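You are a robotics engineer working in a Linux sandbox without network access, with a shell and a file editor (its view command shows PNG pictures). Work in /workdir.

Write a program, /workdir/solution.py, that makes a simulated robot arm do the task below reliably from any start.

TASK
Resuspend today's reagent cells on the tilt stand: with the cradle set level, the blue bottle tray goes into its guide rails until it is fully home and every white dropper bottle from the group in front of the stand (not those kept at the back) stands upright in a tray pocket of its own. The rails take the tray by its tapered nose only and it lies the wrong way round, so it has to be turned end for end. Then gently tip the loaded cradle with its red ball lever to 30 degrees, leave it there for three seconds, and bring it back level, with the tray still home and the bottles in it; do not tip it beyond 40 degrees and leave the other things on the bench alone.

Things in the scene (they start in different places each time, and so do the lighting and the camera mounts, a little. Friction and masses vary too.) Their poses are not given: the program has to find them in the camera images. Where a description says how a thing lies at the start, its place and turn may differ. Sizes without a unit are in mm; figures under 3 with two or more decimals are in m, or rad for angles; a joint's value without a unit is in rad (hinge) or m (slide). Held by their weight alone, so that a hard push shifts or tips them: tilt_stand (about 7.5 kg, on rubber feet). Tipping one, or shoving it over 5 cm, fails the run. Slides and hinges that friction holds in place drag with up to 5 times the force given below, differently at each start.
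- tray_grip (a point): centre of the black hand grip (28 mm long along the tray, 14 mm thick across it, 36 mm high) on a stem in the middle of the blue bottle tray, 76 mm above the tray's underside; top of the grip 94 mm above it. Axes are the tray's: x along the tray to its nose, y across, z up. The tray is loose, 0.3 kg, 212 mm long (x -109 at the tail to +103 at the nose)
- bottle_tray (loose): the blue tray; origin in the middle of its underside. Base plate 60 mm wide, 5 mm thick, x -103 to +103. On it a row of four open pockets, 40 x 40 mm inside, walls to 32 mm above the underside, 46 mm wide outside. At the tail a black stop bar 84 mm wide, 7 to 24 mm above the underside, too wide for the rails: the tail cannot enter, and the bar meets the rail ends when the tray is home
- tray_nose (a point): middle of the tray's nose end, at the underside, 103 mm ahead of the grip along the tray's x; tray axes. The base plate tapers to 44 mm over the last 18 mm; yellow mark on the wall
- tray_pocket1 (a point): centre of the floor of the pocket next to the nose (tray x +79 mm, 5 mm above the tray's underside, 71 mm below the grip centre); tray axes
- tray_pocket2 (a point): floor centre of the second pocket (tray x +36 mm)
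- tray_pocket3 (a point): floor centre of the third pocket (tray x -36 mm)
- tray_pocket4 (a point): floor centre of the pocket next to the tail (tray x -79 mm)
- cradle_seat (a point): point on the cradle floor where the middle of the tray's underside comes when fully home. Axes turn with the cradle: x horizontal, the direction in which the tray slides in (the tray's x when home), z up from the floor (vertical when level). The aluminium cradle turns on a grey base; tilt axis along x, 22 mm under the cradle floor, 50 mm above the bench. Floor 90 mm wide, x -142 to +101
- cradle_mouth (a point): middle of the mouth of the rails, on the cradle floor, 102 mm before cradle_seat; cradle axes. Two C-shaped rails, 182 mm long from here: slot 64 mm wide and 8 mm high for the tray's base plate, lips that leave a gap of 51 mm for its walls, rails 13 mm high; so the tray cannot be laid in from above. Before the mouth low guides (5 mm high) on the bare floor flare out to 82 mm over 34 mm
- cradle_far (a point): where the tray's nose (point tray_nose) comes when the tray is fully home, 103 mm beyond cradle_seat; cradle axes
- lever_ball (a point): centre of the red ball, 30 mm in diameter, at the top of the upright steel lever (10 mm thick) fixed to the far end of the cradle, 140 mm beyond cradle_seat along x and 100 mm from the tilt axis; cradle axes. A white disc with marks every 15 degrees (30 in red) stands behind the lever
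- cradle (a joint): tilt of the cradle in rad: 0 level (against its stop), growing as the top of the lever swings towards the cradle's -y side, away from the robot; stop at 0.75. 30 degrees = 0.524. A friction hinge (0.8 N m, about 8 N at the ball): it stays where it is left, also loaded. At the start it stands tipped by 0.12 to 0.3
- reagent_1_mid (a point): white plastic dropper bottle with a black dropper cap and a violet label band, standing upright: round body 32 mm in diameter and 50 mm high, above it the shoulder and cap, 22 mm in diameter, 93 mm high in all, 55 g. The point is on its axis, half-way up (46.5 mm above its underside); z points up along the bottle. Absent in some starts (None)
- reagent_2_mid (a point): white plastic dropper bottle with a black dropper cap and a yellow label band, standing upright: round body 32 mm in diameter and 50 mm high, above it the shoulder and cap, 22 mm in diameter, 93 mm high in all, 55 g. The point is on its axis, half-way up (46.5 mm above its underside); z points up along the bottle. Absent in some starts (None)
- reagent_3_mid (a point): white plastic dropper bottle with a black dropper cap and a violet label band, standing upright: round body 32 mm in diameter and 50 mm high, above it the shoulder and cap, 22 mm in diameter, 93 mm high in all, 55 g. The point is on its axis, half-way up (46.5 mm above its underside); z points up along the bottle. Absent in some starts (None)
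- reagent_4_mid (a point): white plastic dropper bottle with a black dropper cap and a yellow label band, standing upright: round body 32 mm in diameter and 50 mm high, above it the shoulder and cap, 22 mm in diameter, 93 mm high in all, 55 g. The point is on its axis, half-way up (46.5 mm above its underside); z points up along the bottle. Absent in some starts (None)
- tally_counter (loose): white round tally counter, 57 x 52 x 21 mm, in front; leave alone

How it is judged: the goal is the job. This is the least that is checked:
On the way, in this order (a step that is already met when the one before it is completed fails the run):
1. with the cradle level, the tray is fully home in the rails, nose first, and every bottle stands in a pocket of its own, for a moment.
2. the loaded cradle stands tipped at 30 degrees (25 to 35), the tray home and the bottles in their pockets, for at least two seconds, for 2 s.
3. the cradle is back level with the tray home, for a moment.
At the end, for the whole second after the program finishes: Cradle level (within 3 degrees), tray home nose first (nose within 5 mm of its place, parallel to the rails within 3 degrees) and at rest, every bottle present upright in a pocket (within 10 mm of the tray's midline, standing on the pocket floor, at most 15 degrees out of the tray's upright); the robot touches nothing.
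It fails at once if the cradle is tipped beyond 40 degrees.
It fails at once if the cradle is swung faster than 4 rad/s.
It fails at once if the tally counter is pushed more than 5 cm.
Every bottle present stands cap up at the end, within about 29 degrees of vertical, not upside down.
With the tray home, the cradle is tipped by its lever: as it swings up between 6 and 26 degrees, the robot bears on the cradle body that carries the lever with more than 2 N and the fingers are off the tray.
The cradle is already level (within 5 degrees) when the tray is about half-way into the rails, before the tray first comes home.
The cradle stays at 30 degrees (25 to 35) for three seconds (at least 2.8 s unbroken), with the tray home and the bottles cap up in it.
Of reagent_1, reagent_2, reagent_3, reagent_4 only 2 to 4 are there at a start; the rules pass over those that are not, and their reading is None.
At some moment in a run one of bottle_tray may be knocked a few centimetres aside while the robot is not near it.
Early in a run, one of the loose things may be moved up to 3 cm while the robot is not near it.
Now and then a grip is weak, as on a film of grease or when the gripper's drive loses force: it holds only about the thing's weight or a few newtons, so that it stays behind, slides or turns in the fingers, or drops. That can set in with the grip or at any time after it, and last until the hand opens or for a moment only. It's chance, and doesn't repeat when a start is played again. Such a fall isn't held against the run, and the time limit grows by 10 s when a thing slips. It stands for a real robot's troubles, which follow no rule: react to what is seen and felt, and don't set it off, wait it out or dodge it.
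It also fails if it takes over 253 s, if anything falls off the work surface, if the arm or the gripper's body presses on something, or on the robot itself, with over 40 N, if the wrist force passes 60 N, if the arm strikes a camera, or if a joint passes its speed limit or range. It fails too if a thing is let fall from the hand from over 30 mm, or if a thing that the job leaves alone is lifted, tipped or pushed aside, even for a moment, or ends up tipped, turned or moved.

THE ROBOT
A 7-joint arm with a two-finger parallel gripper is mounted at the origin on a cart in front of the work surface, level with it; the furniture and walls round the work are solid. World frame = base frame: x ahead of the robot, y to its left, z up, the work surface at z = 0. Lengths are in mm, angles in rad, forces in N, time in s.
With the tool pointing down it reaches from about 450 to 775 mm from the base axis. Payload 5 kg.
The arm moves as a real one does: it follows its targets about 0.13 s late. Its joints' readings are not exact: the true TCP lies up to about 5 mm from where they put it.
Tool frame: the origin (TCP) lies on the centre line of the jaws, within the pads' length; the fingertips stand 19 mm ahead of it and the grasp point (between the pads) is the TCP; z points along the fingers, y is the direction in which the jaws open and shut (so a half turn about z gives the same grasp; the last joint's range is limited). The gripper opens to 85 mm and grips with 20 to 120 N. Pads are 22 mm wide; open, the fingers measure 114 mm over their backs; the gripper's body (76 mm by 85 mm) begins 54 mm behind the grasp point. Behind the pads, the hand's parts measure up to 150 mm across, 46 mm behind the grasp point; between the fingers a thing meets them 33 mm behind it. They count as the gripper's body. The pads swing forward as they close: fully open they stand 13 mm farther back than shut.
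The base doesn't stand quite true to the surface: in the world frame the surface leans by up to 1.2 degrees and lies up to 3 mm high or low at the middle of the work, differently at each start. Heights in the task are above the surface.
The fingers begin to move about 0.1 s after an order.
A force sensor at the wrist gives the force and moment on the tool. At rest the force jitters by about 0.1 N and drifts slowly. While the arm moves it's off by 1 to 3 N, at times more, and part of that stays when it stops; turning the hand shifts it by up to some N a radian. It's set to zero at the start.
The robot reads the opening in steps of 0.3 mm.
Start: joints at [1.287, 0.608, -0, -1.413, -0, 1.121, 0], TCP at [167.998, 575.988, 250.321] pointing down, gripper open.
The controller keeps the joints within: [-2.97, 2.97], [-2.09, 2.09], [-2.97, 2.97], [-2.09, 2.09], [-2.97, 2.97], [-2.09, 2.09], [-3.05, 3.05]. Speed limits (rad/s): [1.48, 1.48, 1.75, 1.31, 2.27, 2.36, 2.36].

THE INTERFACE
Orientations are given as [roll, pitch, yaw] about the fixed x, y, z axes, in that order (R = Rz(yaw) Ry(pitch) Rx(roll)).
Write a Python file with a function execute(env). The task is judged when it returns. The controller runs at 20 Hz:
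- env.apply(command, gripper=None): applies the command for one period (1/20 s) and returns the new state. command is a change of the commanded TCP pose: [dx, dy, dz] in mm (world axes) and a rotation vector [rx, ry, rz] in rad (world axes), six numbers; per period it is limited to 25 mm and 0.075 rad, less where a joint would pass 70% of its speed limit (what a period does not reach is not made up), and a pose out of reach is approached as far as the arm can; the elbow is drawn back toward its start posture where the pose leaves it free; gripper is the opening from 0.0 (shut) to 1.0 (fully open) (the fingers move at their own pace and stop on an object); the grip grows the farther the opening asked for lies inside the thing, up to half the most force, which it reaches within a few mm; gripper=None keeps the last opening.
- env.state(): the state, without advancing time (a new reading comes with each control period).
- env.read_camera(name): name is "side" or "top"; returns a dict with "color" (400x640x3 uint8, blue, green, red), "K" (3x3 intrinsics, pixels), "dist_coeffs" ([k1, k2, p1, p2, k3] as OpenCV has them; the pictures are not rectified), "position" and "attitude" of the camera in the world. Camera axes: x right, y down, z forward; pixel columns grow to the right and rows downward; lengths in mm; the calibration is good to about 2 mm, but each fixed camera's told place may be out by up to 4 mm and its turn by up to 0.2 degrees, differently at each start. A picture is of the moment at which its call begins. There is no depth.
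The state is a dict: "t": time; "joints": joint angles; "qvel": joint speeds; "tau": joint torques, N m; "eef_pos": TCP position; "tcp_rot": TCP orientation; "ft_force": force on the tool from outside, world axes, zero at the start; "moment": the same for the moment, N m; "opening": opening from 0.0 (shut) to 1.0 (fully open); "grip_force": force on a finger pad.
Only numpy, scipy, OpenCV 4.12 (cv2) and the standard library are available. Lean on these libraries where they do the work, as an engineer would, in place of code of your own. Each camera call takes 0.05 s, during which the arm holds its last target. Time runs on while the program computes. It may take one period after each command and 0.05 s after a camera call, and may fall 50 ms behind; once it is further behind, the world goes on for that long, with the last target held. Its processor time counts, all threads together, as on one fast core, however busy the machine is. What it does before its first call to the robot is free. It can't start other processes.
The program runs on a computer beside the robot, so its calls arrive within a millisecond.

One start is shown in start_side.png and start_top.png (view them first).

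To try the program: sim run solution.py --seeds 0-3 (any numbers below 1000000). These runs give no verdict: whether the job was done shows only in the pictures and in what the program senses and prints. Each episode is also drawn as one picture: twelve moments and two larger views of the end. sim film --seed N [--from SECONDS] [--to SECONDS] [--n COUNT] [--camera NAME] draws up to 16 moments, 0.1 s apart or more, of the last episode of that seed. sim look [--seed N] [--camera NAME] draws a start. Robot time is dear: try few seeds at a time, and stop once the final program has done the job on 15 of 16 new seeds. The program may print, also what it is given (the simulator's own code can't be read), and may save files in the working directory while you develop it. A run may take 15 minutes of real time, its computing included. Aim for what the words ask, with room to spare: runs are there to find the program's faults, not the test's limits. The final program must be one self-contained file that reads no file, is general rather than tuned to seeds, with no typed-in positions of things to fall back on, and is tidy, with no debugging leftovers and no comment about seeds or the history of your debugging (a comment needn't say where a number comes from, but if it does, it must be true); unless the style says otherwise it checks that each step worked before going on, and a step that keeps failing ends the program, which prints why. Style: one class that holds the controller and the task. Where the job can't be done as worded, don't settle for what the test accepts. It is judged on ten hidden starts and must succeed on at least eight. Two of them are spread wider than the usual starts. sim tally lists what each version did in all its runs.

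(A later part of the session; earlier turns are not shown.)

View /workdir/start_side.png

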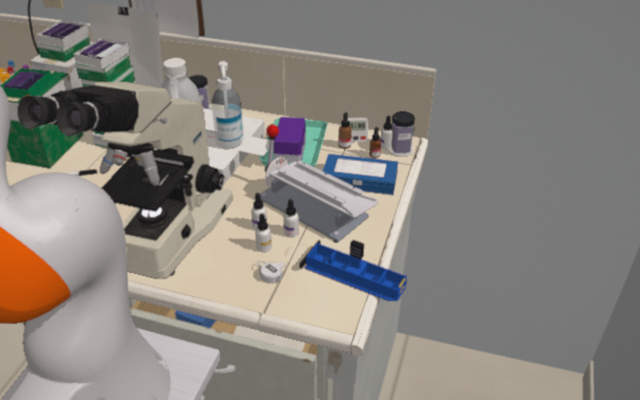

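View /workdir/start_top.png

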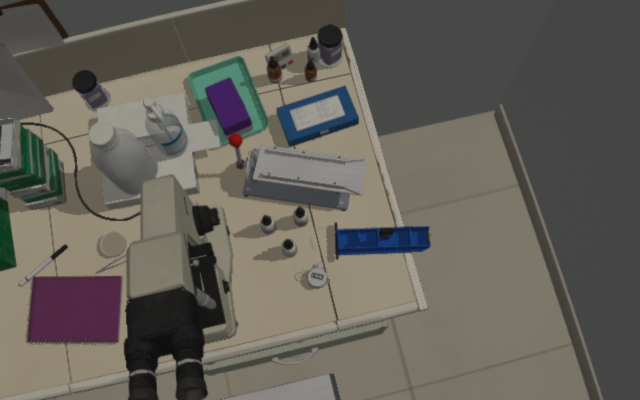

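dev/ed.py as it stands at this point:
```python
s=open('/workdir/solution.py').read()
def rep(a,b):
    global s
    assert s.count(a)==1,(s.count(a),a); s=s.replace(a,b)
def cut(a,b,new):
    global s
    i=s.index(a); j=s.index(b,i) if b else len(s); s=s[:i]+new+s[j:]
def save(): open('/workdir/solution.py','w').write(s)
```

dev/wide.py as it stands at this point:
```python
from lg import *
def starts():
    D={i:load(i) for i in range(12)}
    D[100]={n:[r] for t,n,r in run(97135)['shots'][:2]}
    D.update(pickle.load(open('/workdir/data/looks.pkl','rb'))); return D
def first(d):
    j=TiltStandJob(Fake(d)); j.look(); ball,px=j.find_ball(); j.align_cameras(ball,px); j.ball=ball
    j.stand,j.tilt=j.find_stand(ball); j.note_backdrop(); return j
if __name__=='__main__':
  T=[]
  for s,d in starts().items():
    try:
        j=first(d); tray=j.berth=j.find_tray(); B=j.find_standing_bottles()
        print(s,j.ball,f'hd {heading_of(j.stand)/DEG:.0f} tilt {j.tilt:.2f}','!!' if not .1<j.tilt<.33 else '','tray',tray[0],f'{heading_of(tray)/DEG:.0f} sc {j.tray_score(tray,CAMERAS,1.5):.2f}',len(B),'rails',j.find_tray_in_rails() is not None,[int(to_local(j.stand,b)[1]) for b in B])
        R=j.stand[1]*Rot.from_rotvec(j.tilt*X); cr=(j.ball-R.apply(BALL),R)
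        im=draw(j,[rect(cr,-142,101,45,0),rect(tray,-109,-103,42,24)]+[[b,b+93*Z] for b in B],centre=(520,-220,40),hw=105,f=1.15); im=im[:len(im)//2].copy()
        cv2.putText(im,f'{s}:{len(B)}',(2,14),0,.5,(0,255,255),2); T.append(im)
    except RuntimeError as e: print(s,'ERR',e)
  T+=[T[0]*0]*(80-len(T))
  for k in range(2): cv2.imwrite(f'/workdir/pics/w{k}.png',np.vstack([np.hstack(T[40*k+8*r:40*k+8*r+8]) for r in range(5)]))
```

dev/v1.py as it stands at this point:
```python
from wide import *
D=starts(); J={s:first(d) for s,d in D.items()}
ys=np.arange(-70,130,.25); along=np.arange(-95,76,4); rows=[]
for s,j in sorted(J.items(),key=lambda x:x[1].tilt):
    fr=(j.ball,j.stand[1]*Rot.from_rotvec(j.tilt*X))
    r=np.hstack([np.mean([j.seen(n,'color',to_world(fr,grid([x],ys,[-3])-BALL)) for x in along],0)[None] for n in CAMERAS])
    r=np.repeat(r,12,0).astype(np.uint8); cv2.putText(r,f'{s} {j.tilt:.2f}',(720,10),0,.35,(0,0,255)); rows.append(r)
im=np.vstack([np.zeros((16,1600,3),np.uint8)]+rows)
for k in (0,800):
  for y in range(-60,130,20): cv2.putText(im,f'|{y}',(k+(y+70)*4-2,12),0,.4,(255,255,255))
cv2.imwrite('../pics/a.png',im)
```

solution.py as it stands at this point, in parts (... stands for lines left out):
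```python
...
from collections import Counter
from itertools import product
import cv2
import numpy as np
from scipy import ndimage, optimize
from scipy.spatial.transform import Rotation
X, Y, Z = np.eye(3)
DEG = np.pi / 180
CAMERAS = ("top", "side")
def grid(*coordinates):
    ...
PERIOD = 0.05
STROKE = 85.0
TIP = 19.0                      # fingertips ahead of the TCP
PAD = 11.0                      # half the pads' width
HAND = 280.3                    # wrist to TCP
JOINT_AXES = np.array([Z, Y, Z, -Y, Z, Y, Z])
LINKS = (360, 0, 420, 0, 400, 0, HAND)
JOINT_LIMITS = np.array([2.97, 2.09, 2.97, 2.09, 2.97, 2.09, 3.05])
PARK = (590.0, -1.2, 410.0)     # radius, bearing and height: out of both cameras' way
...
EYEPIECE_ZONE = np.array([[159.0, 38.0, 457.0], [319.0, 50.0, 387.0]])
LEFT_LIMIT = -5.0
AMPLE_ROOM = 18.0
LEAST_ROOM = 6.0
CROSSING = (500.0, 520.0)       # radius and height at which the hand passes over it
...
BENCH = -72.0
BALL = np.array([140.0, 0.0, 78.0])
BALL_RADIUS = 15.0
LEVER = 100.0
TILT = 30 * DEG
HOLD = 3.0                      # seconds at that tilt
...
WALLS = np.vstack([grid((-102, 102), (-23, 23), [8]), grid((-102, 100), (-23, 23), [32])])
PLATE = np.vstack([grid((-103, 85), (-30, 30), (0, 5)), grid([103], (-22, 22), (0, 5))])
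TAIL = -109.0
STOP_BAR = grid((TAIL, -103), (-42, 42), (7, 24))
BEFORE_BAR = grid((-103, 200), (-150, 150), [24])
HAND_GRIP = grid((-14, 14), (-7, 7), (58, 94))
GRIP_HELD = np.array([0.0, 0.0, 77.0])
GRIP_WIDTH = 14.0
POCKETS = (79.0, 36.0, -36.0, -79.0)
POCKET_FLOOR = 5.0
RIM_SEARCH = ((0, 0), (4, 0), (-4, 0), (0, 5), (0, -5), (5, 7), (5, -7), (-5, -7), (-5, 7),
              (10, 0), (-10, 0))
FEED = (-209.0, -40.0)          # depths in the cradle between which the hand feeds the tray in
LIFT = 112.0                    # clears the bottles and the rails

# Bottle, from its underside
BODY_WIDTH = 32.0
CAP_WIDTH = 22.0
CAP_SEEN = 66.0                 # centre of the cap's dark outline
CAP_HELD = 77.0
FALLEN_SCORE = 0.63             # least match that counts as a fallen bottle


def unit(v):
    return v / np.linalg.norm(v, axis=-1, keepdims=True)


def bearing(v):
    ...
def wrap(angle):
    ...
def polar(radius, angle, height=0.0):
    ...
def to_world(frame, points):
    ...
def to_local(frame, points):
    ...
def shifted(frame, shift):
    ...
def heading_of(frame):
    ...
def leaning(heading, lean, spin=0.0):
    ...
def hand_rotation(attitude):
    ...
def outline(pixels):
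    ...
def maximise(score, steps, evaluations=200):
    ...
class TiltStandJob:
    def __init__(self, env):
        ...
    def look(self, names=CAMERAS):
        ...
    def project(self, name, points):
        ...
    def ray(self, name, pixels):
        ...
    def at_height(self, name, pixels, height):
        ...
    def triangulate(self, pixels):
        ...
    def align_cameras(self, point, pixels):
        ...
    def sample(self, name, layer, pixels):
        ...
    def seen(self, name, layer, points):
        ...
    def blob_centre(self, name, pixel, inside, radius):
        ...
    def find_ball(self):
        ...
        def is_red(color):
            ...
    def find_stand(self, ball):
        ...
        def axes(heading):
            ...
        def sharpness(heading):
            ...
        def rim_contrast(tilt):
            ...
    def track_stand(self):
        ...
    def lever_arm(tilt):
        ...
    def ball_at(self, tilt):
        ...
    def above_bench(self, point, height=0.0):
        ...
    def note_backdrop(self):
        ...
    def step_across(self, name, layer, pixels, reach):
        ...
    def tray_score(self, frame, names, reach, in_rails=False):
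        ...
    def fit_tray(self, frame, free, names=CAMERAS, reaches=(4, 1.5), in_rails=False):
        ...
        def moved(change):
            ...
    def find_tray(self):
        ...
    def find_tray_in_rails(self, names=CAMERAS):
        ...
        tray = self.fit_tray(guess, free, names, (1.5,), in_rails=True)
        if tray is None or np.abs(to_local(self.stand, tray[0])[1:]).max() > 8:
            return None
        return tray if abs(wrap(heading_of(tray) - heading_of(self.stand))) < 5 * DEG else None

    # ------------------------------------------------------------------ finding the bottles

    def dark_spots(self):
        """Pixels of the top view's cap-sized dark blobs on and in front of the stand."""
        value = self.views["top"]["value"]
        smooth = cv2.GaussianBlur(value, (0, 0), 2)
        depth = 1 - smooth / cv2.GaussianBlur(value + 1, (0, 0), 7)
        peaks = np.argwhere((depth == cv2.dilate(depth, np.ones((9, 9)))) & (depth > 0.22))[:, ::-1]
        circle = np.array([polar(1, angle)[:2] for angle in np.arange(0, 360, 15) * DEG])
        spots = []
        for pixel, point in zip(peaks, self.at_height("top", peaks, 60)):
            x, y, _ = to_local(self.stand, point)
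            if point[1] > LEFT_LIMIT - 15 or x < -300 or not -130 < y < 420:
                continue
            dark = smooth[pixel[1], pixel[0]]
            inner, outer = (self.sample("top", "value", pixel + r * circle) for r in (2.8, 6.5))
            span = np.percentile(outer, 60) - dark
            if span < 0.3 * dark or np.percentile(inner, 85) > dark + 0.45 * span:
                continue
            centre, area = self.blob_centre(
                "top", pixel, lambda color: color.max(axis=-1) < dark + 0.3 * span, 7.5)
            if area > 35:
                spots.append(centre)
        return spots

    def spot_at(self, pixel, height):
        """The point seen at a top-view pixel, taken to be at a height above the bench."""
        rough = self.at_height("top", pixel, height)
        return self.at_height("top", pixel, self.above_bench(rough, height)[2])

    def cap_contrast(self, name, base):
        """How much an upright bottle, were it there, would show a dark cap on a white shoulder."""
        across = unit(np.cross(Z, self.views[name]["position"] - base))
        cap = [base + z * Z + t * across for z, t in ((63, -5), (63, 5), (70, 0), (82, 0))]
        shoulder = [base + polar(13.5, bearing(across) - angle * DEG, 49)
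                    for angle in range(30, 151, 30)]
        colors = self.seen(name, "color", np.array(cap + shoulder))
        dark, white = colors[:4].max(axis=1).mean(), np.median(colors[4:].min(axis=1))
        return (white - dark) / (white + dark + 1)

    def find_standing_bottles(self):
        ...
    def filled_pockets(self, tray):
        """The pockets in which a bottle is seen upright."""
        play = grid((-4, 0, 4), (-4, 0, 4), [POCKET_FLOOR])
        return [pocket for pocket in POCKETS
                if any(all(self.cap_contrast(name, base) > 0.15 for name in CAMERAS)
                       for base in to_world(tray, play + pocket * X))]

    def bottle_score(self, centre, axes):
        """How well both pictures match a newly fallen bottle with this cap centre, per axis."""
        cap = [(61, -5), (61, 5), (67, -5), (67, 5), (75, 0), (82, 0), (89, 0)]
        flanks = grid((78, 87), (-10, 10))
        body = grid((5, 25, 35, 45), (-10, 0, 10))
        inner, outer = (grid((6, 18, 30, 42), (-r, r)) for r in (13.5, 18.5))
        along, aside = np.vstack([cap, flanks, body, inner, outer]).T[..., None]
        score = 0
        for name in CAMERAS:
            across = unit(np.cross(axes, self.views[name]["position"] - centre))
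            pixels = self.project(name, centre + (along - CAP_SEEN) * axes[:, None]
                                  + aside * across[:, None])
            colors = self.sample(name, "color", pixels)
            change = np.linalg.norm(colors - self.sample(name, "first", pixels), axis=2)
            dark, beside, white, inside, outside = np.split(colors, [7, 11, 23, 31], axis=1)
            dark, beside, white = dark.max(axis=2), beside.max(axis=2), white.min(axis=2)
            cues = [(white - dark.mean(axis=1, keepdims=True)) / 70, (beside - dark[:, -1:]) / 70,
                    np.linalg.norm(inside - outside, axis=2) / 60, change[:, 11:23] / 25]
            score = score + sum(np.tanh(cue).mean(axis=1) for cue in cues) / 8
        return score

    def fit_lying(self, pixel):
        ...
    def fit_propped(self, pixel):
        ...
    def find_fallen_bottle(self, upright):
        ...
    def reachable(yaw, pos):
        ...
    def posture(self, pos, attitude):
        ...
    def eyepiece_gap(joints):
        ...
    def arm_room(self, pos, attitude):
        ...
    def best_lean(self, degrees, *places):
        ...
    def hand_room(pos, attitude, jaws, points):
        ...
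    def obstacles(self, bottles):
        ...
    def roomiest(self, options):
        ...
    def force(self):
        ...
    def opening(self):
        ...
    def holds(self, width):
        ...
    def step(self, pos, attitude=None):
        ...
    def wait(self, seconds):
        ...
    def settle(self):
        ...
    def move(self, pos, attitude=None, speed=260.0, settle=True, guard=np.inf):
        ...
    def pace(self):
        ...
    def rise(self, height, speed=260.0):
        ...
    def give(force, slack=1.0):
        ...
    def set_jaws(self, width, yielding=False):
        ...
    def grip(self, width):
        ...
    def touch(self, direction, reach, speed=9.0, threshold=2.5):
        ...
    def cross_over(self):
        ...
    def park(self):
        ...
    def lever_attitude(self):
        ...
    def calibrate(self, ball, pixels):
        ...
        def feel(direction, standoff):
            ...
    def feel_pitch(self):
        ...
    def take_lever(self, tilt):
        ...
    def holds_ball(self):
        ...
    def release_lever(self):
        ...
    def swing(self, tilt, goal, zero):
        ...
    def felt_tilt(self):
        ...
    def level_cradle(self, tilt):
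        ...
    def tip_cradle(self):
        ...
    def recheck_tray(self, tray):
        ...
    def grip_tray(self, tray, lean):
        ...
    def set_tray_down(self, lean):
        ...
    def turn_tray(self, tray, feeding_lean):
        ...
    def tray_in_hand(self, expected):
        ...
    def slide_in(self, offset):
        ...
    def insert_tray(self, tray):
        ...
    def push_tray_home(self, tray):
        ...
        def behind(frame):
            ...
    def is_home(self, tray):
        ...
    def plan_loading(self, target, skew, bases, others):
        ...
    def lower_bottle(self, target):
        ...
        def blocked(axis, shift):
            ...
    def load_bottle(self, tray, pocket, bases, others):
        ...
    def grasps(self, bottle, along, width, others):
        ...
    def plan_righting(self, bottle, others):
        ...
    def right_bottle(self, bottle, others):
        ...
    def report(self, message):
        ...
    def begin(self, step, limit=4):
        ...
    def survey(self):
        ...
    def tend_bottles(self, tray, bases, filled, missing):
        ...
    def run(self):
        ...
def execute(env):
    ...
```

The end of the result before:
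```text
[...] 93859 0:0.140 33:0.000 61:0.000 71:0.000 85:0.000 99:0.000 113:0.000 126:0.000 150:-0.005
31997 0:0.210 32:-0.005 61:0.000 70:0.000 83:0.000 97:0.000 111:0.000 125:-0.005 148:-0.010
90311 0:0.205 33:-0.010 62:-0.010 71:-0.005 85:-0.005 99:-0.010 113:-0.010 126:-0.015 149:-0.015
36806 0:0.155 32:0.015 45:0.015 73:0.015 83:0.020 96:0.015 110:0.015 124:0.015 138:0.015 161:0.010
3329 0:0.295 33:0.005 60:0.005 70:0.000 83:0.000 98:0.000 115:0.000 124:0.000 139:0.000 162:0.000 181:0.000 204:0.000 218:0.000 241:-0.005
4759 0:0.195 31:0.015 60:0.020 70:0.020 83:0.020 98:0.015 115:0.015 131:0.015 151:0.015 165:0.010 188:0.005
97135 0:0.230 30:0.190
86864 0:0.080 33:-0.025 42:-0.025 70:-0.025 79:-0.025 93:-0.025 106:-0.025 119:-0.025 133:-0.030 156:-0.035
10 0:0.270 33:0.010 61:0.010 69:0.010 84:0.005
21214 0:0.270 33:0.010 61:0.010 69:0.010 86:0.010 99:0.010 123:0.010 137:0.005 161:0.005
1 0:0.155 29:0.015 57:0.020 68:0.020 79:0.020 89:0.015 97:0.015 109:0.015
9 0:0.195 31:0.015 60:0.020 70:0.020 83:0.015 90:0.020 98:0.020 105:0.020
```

```bash
cd /workdir/dev && python3 - <<'E'
from ed import *
cut('    def dark_spots(self):','    def spot_at(','''    def dark_spots(self):
        """Pixels of the top view's cap-sized dark blobs on and in front of the stand."""
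        value = self.views["top"]["value"]
        smooth = cv2.GaussianBlur(value, (0, 0), 2)
        depth = cv2.GaussianBlur(value, (0, 0), 5) - cv2.GaussianBlur(value, (0, 0), 2.8)
        peaks = np.argwhere((depth == cv2.dilate(depth, np.ones((9, 9)))) & (depth > 6))[:, ::-1]
        circle = np.array([polar(1, angle)[:2] for angle in np.arange(0, 360, 15) * DEG])
        spots = []
        for pixel, point in zip(peaks, self.at_height("top", peaks, 60)):
            x, y, _ = to_local(self.stand, point)
            if point[1] > LEFT_LIMIT - 15 or x < -300 or not -130 < y < 420:
                continue
            dark = smooth[pixel[1], pixel[0]]
            inner, outer = (self.sample("top", "value", pixel + r * circle) for r in (2.8, 6.5))
            span = np.percentile(outer, 60) - dark
            if span < 14 or np.percentile(inner, 85) > dark + 0.45 * span:
                continue
            centre, area = self.blob_centre(
                "top", pixel, lambda color: color.max(axis=-1) < dark + 0.3 * span, 7.5)
            if area > 35:
                spots.append(centre)
        return spots

''')
save()
E
cat > feat.py <<'E'
from wide import *
import sol_v15 as O, glob
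def feats(j,name,bases):
    across=unit(np.cross(Z,j.views[name]['position']-bases[0]))
    cap=[z*Z+t*across for z,t in ((62,-6),(62,6),(67,-6),(67,6),(62,0),(70,0),(76,0),(83,0))]
    sh=[polar(13.5,bearing(across)-a*DEG,49) for a in range(30,151,30)]
    fl=[z*Z+s*t*across for s in(-1,1) for z,t in ((62,15),(72,15),(82,14),(92,12))]
    v=j.seen(name,'value',bases[:,None]+np.array(cap+sh+fl))
    d=v[:,:8].mean(1); sd=v[:,:8].std(1); w=np.median(v[:,8:13],1); L=v[:,13:17].mean(1); R=v[:,17:].mean(1)
    sc=np.tanh((w-d)/(25+4*sd))*.5+.25*np.tanh((L-d)/(15+4*sd))+.25*np.tanh((R-d)/(15+4*sd))
    i=sc.argmax(); return np.array([100*sc[i],w[i]-d[i],L[i]-d[i],R[i]-d[i],sd[i]])
def cases():
    for s,d in starts().items():
        j=first(d)
        try: j.berth=j.find_tray()
        except RuntimeError: j.berth=(np.array([400,-320,0.]),None)
        yield s,j
    for k in (93859,31997,90311,36806,3329,4759,97135,86864,21214,10,9):
        d=run(k)
        for t,n,r in d['shots']:
            if n=='top' and t>1: yield f'{k}@{t:.0f}',job(d,t+.1)
if __name__=='__main__':
  rows=[]
  for s,j in cases():
    for p in j.dark_spots():
        b=j.spot_at(p,CAP_SEEN)-CAP_SEEN*Z; l=to_local(j.stand,b)
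        if l[1]<40: continue
        T=feats(j,'top',b[None]); Sd=feats(j,'side',b+grid([0],(-6,-3,0,3,6),(-7,-3.5,0,3.5,7)))
        ims=[cv2.resize(cv2.getRectSubPix(j.views[n]['color'].astype(np.uint8),(36,36),tuple(j.project(n,b+66*Z))),(72,72)) for n in CAMERAS]
        rows.append((min(T[0],Sd[0]),s,l,T,Sd,np.vstack(ims+[np.zeros((26,72,3),np.uint8)])))
  rows.sort(key=lambda r:-r[0]); print(np.histogram([r[0] for r in rows],np.arange(0,101,5))[0])
  sel=[r for r in rows if r[0]<86][:130]; ims=[]
  for r in sel:
    im=r[5]; cv2.putText(im,f'{r[3][0]:.0f} {r[4][0]:.0f}',(2,155),0,.4,(0,255,255)); cv2.putText(im,str(r[1]),(0,167),0,.33,(255,255,255)); ims.append(im)
  ims+=[ims[0]*0]*(130-len(ims))
  cv2.imwrite('../pics/a.png',np.vstack([np.hstack(ims[26*i:26*i+26]) for i in range(5)]))
E
python3 feat.py
```

View /workdir/pics/a.png

```text
[340 230 180 197 228 310 213 137 109  94  67  25  22  21  34  17  18  27  30 416]
```

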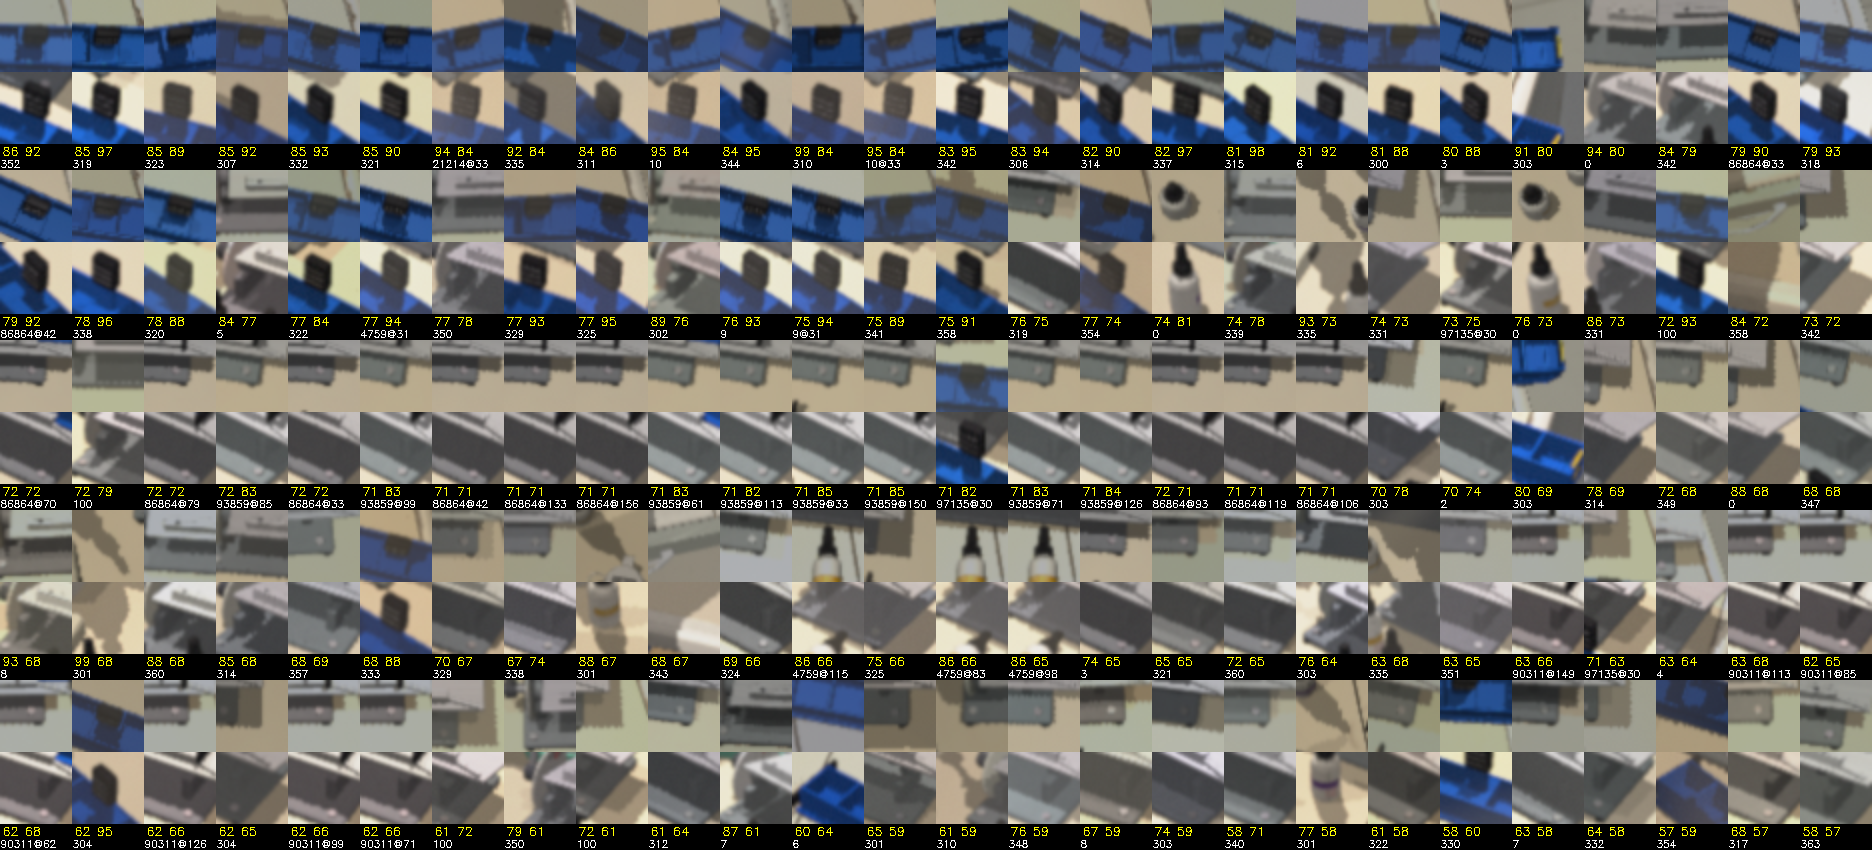

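```bash
cd /workdir/dev && python3 - <<'E'
s=open('feat.py').read()
a=s.index("    v=j.seen(name,'value'"); b=s.index("def cases")
s=s[:a]+'''    c=j.seen(name,'color',bases[:,None]+np.array(cap+sh+fl)); v=c.max(2); r=c[...,2]
    d=v[:,:8].mean(1); sd=v[:,:8].std(1); w=r[:,8:13]-r[:,:8].mean(1)[:,None]; F=v[:,13:]-d[:,None]
    sc=np.tanh(w/(30+3*sd[:,None])).mean(1)*.5+.5*np.tanh(F/(20+3*sd[:,None])).mean(1)
    i=sc.argmax(); return np.array([100*sc[i],sd[i]])
'''+s[b:]
s=s.replace("r[0]<86","r[0]<91")
open('feat.py','w').write(s)
E
python3 feat.py
```

View /workdir/pics/a.png

```text
[285 241 243 379 257 188 155 144  88 100  57  24  14   4   1   0   0   0  29 388]
```

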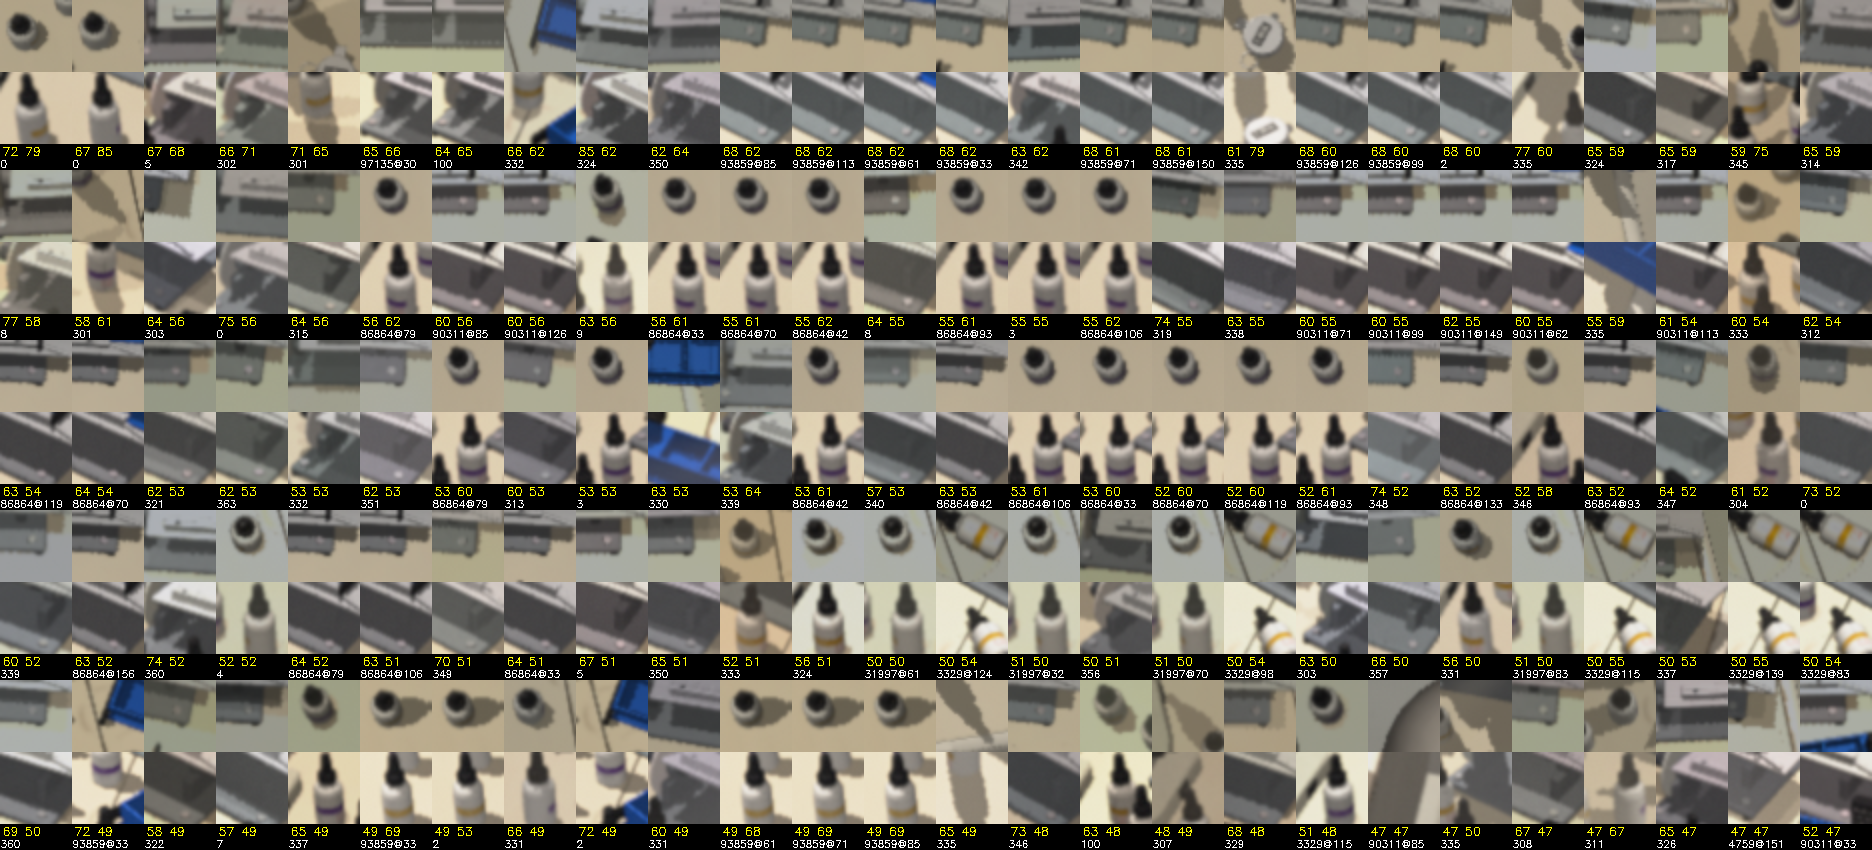

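```bash
cd /workdir/dev && python3 - <<'E'
from ed import *
cut('    def cap_contrast(self','    def bottle_score(','''    def upright_score(self, name, bases):
        """The best match of an upright bottle at any of some neighbouring places, up to 1.

        Its cap is evenly dark against its shoulder and its flanks. Only differences of brightness
        are used, since glare may turn black to grey.
        """
        across = unit(np.cross(Z, self.views[name]["position"] - bases[0]))
        cap = [(62, -6), (62, 0), (62, 6), (67, -6), (67, 6), (70, 0), (76, 0), (83, 0)]
        flanks = [(z, side * r) for z, r in ((62, 15), (72, 15), (82, 14), (92, 12))
                  for side in (-1, 1)]
        shoulder = [polar(13.5, bearing(across) - angle * DEG, 49) for angle in range(30, 151, 30)]
        points = np.vstack([np.array(cap + flanks) @ [Z, across], shoulder])
        dark, beside, white = np.split(self.seen(name, "color", points[:, None] + bases), [8, 16])
        level, scatter = dark.max(axis=2).mean(axis=0), 3 * dark.max(axis=2).std(axis=0)
        cues = [(beside.max(axis=2) - level) / (20 + scatter),
                (white - dark.mean(axis=0))[..., 2] / (30 + scatter)]
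        return sum(np.tanh(cue).mean(axis=0) for cue in cues).max() / 2

    def find_standing_bottles(self):
        """Bases of the bottles that stand on the bench in front of the stand."""
        found, doubt = [], grid([0], np.linspace(-6, 6, 5), np.linspace(-7, 7, 5))
        for pixel in self.dark_spots():
            base = self.spot_at(pixel, CAP_SEEN) - CAP_SEEN * Z
            score = self.upright_score("top", base[None])
            if (score > STANDING_SCORE and to_local(self.stand, base)[1] > 30
                    and self.upright_score("side", base + doubt) > STANDING_SCORE):
                found.append((score, base))
        bases = []
        for _, base in sorted(found, key=lambda item: -item[0]):
            if all(np.linalg.norm(base - other) > 30 for other in bases):
                bases.append(base)
        return bases

    def filled_pockets(self, tray):
        """The pockets in which a bottle is seen upright."""
        play = grid(range(-6, 7, 2), range(-6, 7, 2), (POCKET_FLOOR - 2, POCKET_FLOOR + 2))
        return [pocket for pocket in POCKETS
                if np.mean([self.upright_score(name, to_world(tray, play + pocket * X))
                            for name in CAMERAS]) > POCKETED_SCORE]

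''')
rep('''FALLEN_SCORE = 0.63             # least match that counts as a fallen bottle
''','''STANDING_SCORE = 0.8            # least matches that count as a bottle
POCKETED_SCORE = 0.7
FALLEN_SCORE = 0.63
''')
save()
E
cat > pk.py <<'E'
from wide import *
import copy
rng=np.random.default_rng(0)
def glare(d,amp):
    d=dict(d); j=job(d,.2); sh=[]; G={}
    for n in CAMERAS:
        c=j.project(n,to_world(j.stand,[rng.uniform(-90,90),0,40])); yy,xx=np.mgrid[:400,:640]
        G[n]=amp*np.exp(-((xx-c[0])**2+(yy-c[1])**2)/2/rng.uniform(15,45)**2)[...,None]
    for t,n,r in d['shots']:
        im=r['color'].astype(np.float32); b=cv2.GaussianBlur(im,(0,0),40)
        sh.append((t,n,dict(r,color=np.uint8(np.clip(im*(1-G[n])+G[n]*np.array([150,175,195]),0,255)))))
    d['shots']=sh; return d
play=grid(range(-6, 7, 2), range(-6, 7, 2), (3,7))
if __name__=='__main__':
 for amp in (0,.4):
  A=[]
  for k in (93859,31997,90311,36806,3329,4759,86864,21214,10,9,1):
    d=glare(run(k),amp); o=[]
    for t,n,r in d['shots']:
        if n=='top' and t>1:
            j=job(d,t+.1); t0=time.time(); tr=j.find_tray_in_rails(); B=j.find_standing_bottles()
            if tr:
                sc=np.array([[j.upright_score(n,to_world(tr,play+p*X)) for n in CAMERAS] for p in POCKETS]); A+=[(s.mean(),*s,k,t,p) for s,p in zip(sc,POCKETS)]
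                o.append(f"{t:.0f}:{len(j.filled_pockets(tr))}+{len(B)}({to_local(j.stand,tr[0])[0]:.1f},{j.tray_score(tr,CAMERAS,1.5,True):.2f})")
            else: o.append(f"{t:.0f}:-+{len(B)}")
    print(k,*o)
  A=np.array(sorted(A)); print(np.histogram(A[:,0],np.arange(0,1.01,.05))[0]); np.set_printoptions(precision=2); print(A[(A[:,0]>.58)&(A[:,0]<.82)])
E
python3 pk.py
```

```text
Traceback (most recent call last):
  File "/workdir/dev/pk.py", line 18, in <module>
    d=glare(run(k),amp); o=[]
  File "/workdir/dev/pk.py", line 11, in glare
    sh.append((t,n,dict(r,color=np.uint8(np.clip(im*(1-G[n])+G[n]*np.array([150,175,195]),0,255)))))
                                                       ~^^^
KeyError: 'hold'
```

```bash
cd /workdir/dev && grep -n "upright_score\|cap_contrast" ../solution.py; sed -i "s/        im=r\['color'\].astype(np.float32); b=.*/        if n not in G: continue\n        im=r['color'].astype(np.float32)/" pk.py && python3 pk.py
```

```text
418:    def upright_score(self, name, bases):
441:            score = self.upright_score("top", base[None])
443:                    and self.upright_score("side", base + doubt) > STANDING_SCORE):
455:                if np.mean([self.upright_score(name, to_world(tray, play + pocket * X))
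93859 33:-+4 61:0+4(-40.5,0.61) 71:0+4(-1.9,0.61) 85:1+3(-1.8,0.58) 99:2+2(-1.8,0.54) 113:3+1(-1.7,0.51) 126:4+0(-1.6,0.48) 150:4+0(-2.0,0.45)
31997 32:-+4 61:0+4(-35.4,0.57) 70:0+4(0.3,0.56) 83:1+3(0.3,0.54) 97:2+2(0.2,0.51) 111:3+1(0.3,0.50) 125:4+0(0.2,0.48) 148:4+0(-0.2,0.43)
90311 33:-+4 62:0+4(-37.5,0.57) 71:0+4(0.6,0.57) 85:1+3(0.9,0.54) 99:2+2(0.8,0.52) 113:3+1(0.8,0.49) 126:4+0(0.9,0.47) 149:4+0(0.0,0.42)
36806 32:-+4 45:-+4 73:0+4(-37.4,0.61) 83:0+4(-0.3,0.61) 96:1+3(-0.2,0.58) 110:2+2(-0.2,0.55) 124:3+1(-0.1,0.53) 138:4+0(-0.1,0.50) 161:4+0(-0.5,0.48)
3329 33:-+4 60:0+4(-42.2,0.56) 70:0+4(-0.7,0.58) 83:0+3(-0.7,0.58) 98:1+2(-0.6,0.55) 115:2+1(-0.5,0.52) 124:2+1(-0.4,0.52) 139:3+0(-0.4,0.47) 162:3+0(-0.3,0.47) 181:3+0(-0.2,0.47) 204:3+1(-0.4,0.47) 218:4+0(-0.2,0.44) 241:4+0(-1.3,0.40)
4759 31:-+3 60:0+3(-63.4,0.52) 70:0+3(0.1,0.58) 83:0+2(0.3,0.58) 98:1+1(0.2,0.56) 115:2+0(0.2,0.53) 131:2+0(0.2,0.53) 151:2+1(0.1,0.53) 165:3+0(-0.0,0.51) 188:3+0(-0.1,0.47)
86864 33:-+4 42:-+4 70:0+4(-38.4,0.56) 79:0+4(0.1,0.57) 93:1+3(0.3,0.53) 106:2+2(0.0,0.51) 119:3+1(0.1,0.49) 133:4+0(0.3,0.47) 156:4+0(-0.5,0.46)
21214 33:-+2 61:0+2(-0.5,0.55) 69:0+2(-0.2,0.55) 86:1+1(-0.1,0.51) 99:1+0(-0.1,0.51) 123:1+1(-0.2,0.51) 137:2+0(-0.2,0.49) 161:2+0(-0.1,0.48)
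10 33:-+2 61:0+2(-0.7,0.55) 69:0+2(-0.2,0.55) 84:0+1(-0.3,0.49)
9 31:-+3 60:0+3(-63.8,0.53) 70:0+3(0.1,0.58) 83:0+2(0.1,0.58) 90:0+2(0.1,0.58) 98:0+2(0.1,0.59) 105:0+2(0.2,0.58)
1 29:-+4 57:0+4(-72.2,0.57) 68:0+4(-0.3,0.61) 79:0+3(0.0,0.58) 89:0+2(-0.3,0.53) 97:0+2(0.0,0.53) 109:1+1(-0.7,0.51)
[ 18  25  20  19  19  33  15   5   9   6   0   5  12   1   0   0   0   1   1 114]
[[   0.59    0.62    0.56    1.    108.73   79.  ]
 [   0.59    0.59    0.59    1.     89.43   79.  ]
 [   0.63    0.55    0.71 4759.     82.53   79.  ]
 [   0.63    0.54    0.72 4759.     69.86   79.  ]
 [   0.63    0.55    0.72    9.     97.83   79.  ]
 [   0.64    0.53    0.74 4759.    165.29   79.  ]
 [   0.64    0.56    0.71    9.     69.97   79.  ]
 [   0.64    0.55    0.72    9.     90.19   79.  ]
 [   0.64    0.55    0.72    9.    105.43   79.  ]
 [   0.64    0.53    0.74 4759.     98.28   79.  ]
 [   0.64    0.55    0.73    9.     82.58   79.  ]
 [   0.64    0.55    0.74 4759.    114.97   79.  ]
 [   0.64    0.54    0.74 4759.    131.1    79.  ]
 [   0.65    0.54    0.75 4759.    150.79   79.  ]
 [   0.65    0.59    0.72 4759.    188.39   79.  ]]
93859 33:-+4 61:0+4(-40.2,0.49) 71:0+4(-1.5,0.47) 85:1+3(-1.3,0.44) 99:2+2(-1.3,0.41) 113:3+1(-1.4,0.39) 126:4+0(-1.5,0.36) 150:4+0(-1.6,0.33)
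31997 32:-+4 61:0+4(-35.4,0.43) 70:0+4(0.6,0.43) 83:1+3(0.6,0.41) 97:2+2(0.6,0.39) 111:3+1(0.6,0.38) 125:4+0(0.6,0.36) 148:4+0(-0.0,0.35)
90311 33:-+4 62:0+4(-37.6,0.52) 71:0+4(0.6,0.51) 85:1+3(0.8,0.48) 99:2+2(0.8,0.46) 113:3+1(1.0,0.44) 126:4+0(0.8,0.41) 149:4+0(-0.2,0.37)
36806 32:-+4 45:-+4 73:0+4(-37.3,0.46) 83:0+4(-0.2,0.46) 96:1+3(0.1,0.43) 110:2+2(0.0,0.41) 124:3+1(0.0,0.40) 138:4+0(0.1,0.38) 161:4+0(-0.2,0.38)
3329 33:-+4 60:0+4(-42.1,0.41) 70:0+4(-0.8,0.44) 83:0+3(-0.8,0.44) 98:1+2(-0.5,0.40) 115:2+1(-0.6,0.38) 124:2+1(-0.5,0.37) 139:3+0(-0.1,0.34) 162:3+0(-0.2,0.34) 181:3+0(-0.4,0.34) 204:3+1(-0.1,0.34) 218:4+0(-0.2,0.32) 241:4+0(-1.0,0.31)
4759 31:-+3 60:0+3(-63.4,0.33) 70:0+3(0.4,0.38) 83:0+2(0.3,0.38) 98:1+1(0.3,0.36) 115:2+0(0.4,0.34) 131:2+0(0.5,0.34) 151:2+1(0.5,0.34) 165:3+0(0.4,0.33) 188:3+0(0.0,0.32)
86864 33:-+4 42:-+4 70:0+4(-38.4,0.42) 79:0+4(0.1,0.42) 93:1+3(0.1,0.40) 106:2+2(0.1,0.38) 119:3+1(0.1,0.36) 133:4+0(0.4,0.34) 156:4+0(-0.3,0.36)
21214 33:-+2 61:0+2(-0.1,0.33) 69:0+2(0.3,0.33) 86:1+1(0.5,0.31) 99:1+0(0.3,0.31) 123:1+1(0.4,0.31) 137:-+0 161:-+0
10 33:-+2 61:0+2(-0.4,0.36) 69:0+2(0.2,0.36) 84:0+1(0.2,0.31)
9 31:-+3 60:0+3(-63.7,0.41) 70:0+3(-0.0,0.41) 83:0+2(0.0,0.41) 90:0+2(0.0,0.41) 98:0+2(-0.0,0.41) 105:0+2(-0.0,0.41)
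1 29:-+4 57:0+4(-72.2,0.42) 68:0+4(0.1,0.40) 79:0+3(0.1,0.38) 89:0+2(-0.1,0.35) 97:0+2(0.2,0.35) 109:1+1(-0.3,0.34)
[19 13 22 33 19 27 10 15  3  5  0  8  8  0  0  2  0  4 39 67]
[[    0.58     0.56     0.61     9.      90.19    79.  ]
 [    0.58     0.56     0.61     9.     105.43    79.  ]
 [    0.59     0.56     0.61     9.      82.58    79.  ]
 [    0.59     0.56     0.61     9.      69.97    79.  ]
 [    0.61     0.57     0.66  4759.      98.28    79.  ]
 [    0.62     0.57     0.66  4759.      82.53    79.  ]
 [    0.62     0.58     0.66  4759.     131.1     79.  ]
 [    0.62     0.58     0.65  4759.      69.86    79.  ]
 [    0.62     0.57     0.66  4759.     114.97    79.  ]
 [    0.62     0.58     0.66  4759.     165.29    79.  ]
 [    0.63     0.59     0.67  4759.     150.79    79.  ]
 [    0.63     0.61     0.66  4759.     188.39    79.  ]
 [    0.76     0.78     0.74 93859.     126.46   -36.  ]
 [    0.76     0.77     0.76 93859.     112.67   -36.  ]]
```

```bash
cd /workdir/dev && cat > v1.py <<'E'
from wide import *
D=starts(); F=[]; T=[]
for s,d in D.items():
    j=first(d); r=[]
    for names,free in ((CAMERAS,(0,1,2,5)),(("side",),(0,2))):
        g=max((shifted(j.stand, x * X) for x in range(-177, 7, 3)),key=lambda f:j.tray_score(f,names,2,True))
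        r.append(maximise(lambda c:j.tray_score(shifted(g,c),names,1.5,True),[2,2,2])[1])
    b=[]
    for n in CAMERAS:
        c=j.views[n]['color']; raw=np.minimum(c[...,0]-c[...,2],2*(c[...,0]-c[...,1]))
        j.views[n]['raw']=raw
        v=j.seen(n,'raw',grid(range(340,460,3),range(-430,-230,3),[20])); b+=list(np.percentile(v[v>18],[25,75]))
        b.append(np.percentile(j.seen(n,'raw',to_world(j.stand,grid(range(-20,120,3),range(-20,200,3),[0]))),97))
    F.append([s,*r,*b])
F=np.array(F); np.set_printoptions(precision=2); print(F.min(0),F.max(0),np.median(F,0),sep='\n'); print(F[F[:,0]==354]); print(F[np.argsort(F[:,3])[:5]]); print(F[np.argsort(-F[:,5])[:5]]);print(F[np.argsort(-F[:,8])[:5]])
ims=[]
for s in (354,304,311,318):
    j=first(D[s])
    for n in CAMERAS: j.views[n]['color']=np.dstack([j.views[n]['blue']*255]*3)
    ims.append(draw(j,[],centre=(500,-250,40),hw=110,f=2.2))
cv2.imwrite('../pics/a.png',np.hstack(ims))
E
python3 v1.py
```

View /workdir/pics/a.png

```text
[  0.     0.02   0.04  23.57  52.08 -18.    28.47  53.55 -13.51]
[363.     0.09   0.14  78.05 133.62  41.98 115.13 137.38  13.03]
[325.     0.04   0.07  56.33  98.61  -2.    67.95 104.55  -0.25]
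[[354.     0.04   0.05  25.31  55.16 -12.06  28.47  54.22  -3.25]]
[[304.     0.03   0.11  23.57  66.53  -6.    38.02  55.24  -1.5 ]
 [354.     0.04   0.05  25.31  55.16 -12.06  28.47  54.22  -3.25]
 [341.     0.03   0.06  28.78  70.62  -6.    30.    55.6   -4.  ]
 [333.     0.04   0.08  28.93  59.   -18.    46.07  69.05 -10.  ]
 [329.     0.04   0.07  30.7   65.59  18.04  70.8   99.88   0.91]]
[[337.     0.04   0.1   41.02  88.76  41.98  71.94 105.25  -2.99]
 [329.     0.04   0.07  30.7   65.59  18.04  70.8   99.88   0.91]
 [360.     0.04   0.06  58.75  98.61   9.    72.64 112.54   2.02]
 [344.     0.02   0.05  46.15  81.99   7.94  79.02  97.01  13.03]
 [305.     0.05   0.09  69.45 126.56   6.91  73.85 119.51   6.  ]]
[[344.     0.02   0.05  46.15  81.99   7.94  79.02  97.01  13.03]
 [334.     0.04   0.08  39.01  68.03   2.96  85.37 111.97   8.51]
 [353.     0.05   0.05  58.67  82.54   5.44  88.64 106.76   8.33]
 [  6.     0.03   0.09  41.64  90.17   4.6   72.    99.92   7.64]
 [303.     0.09   0.04  64.39 124.93   5.08  77.19 104.78   6.88]]
```

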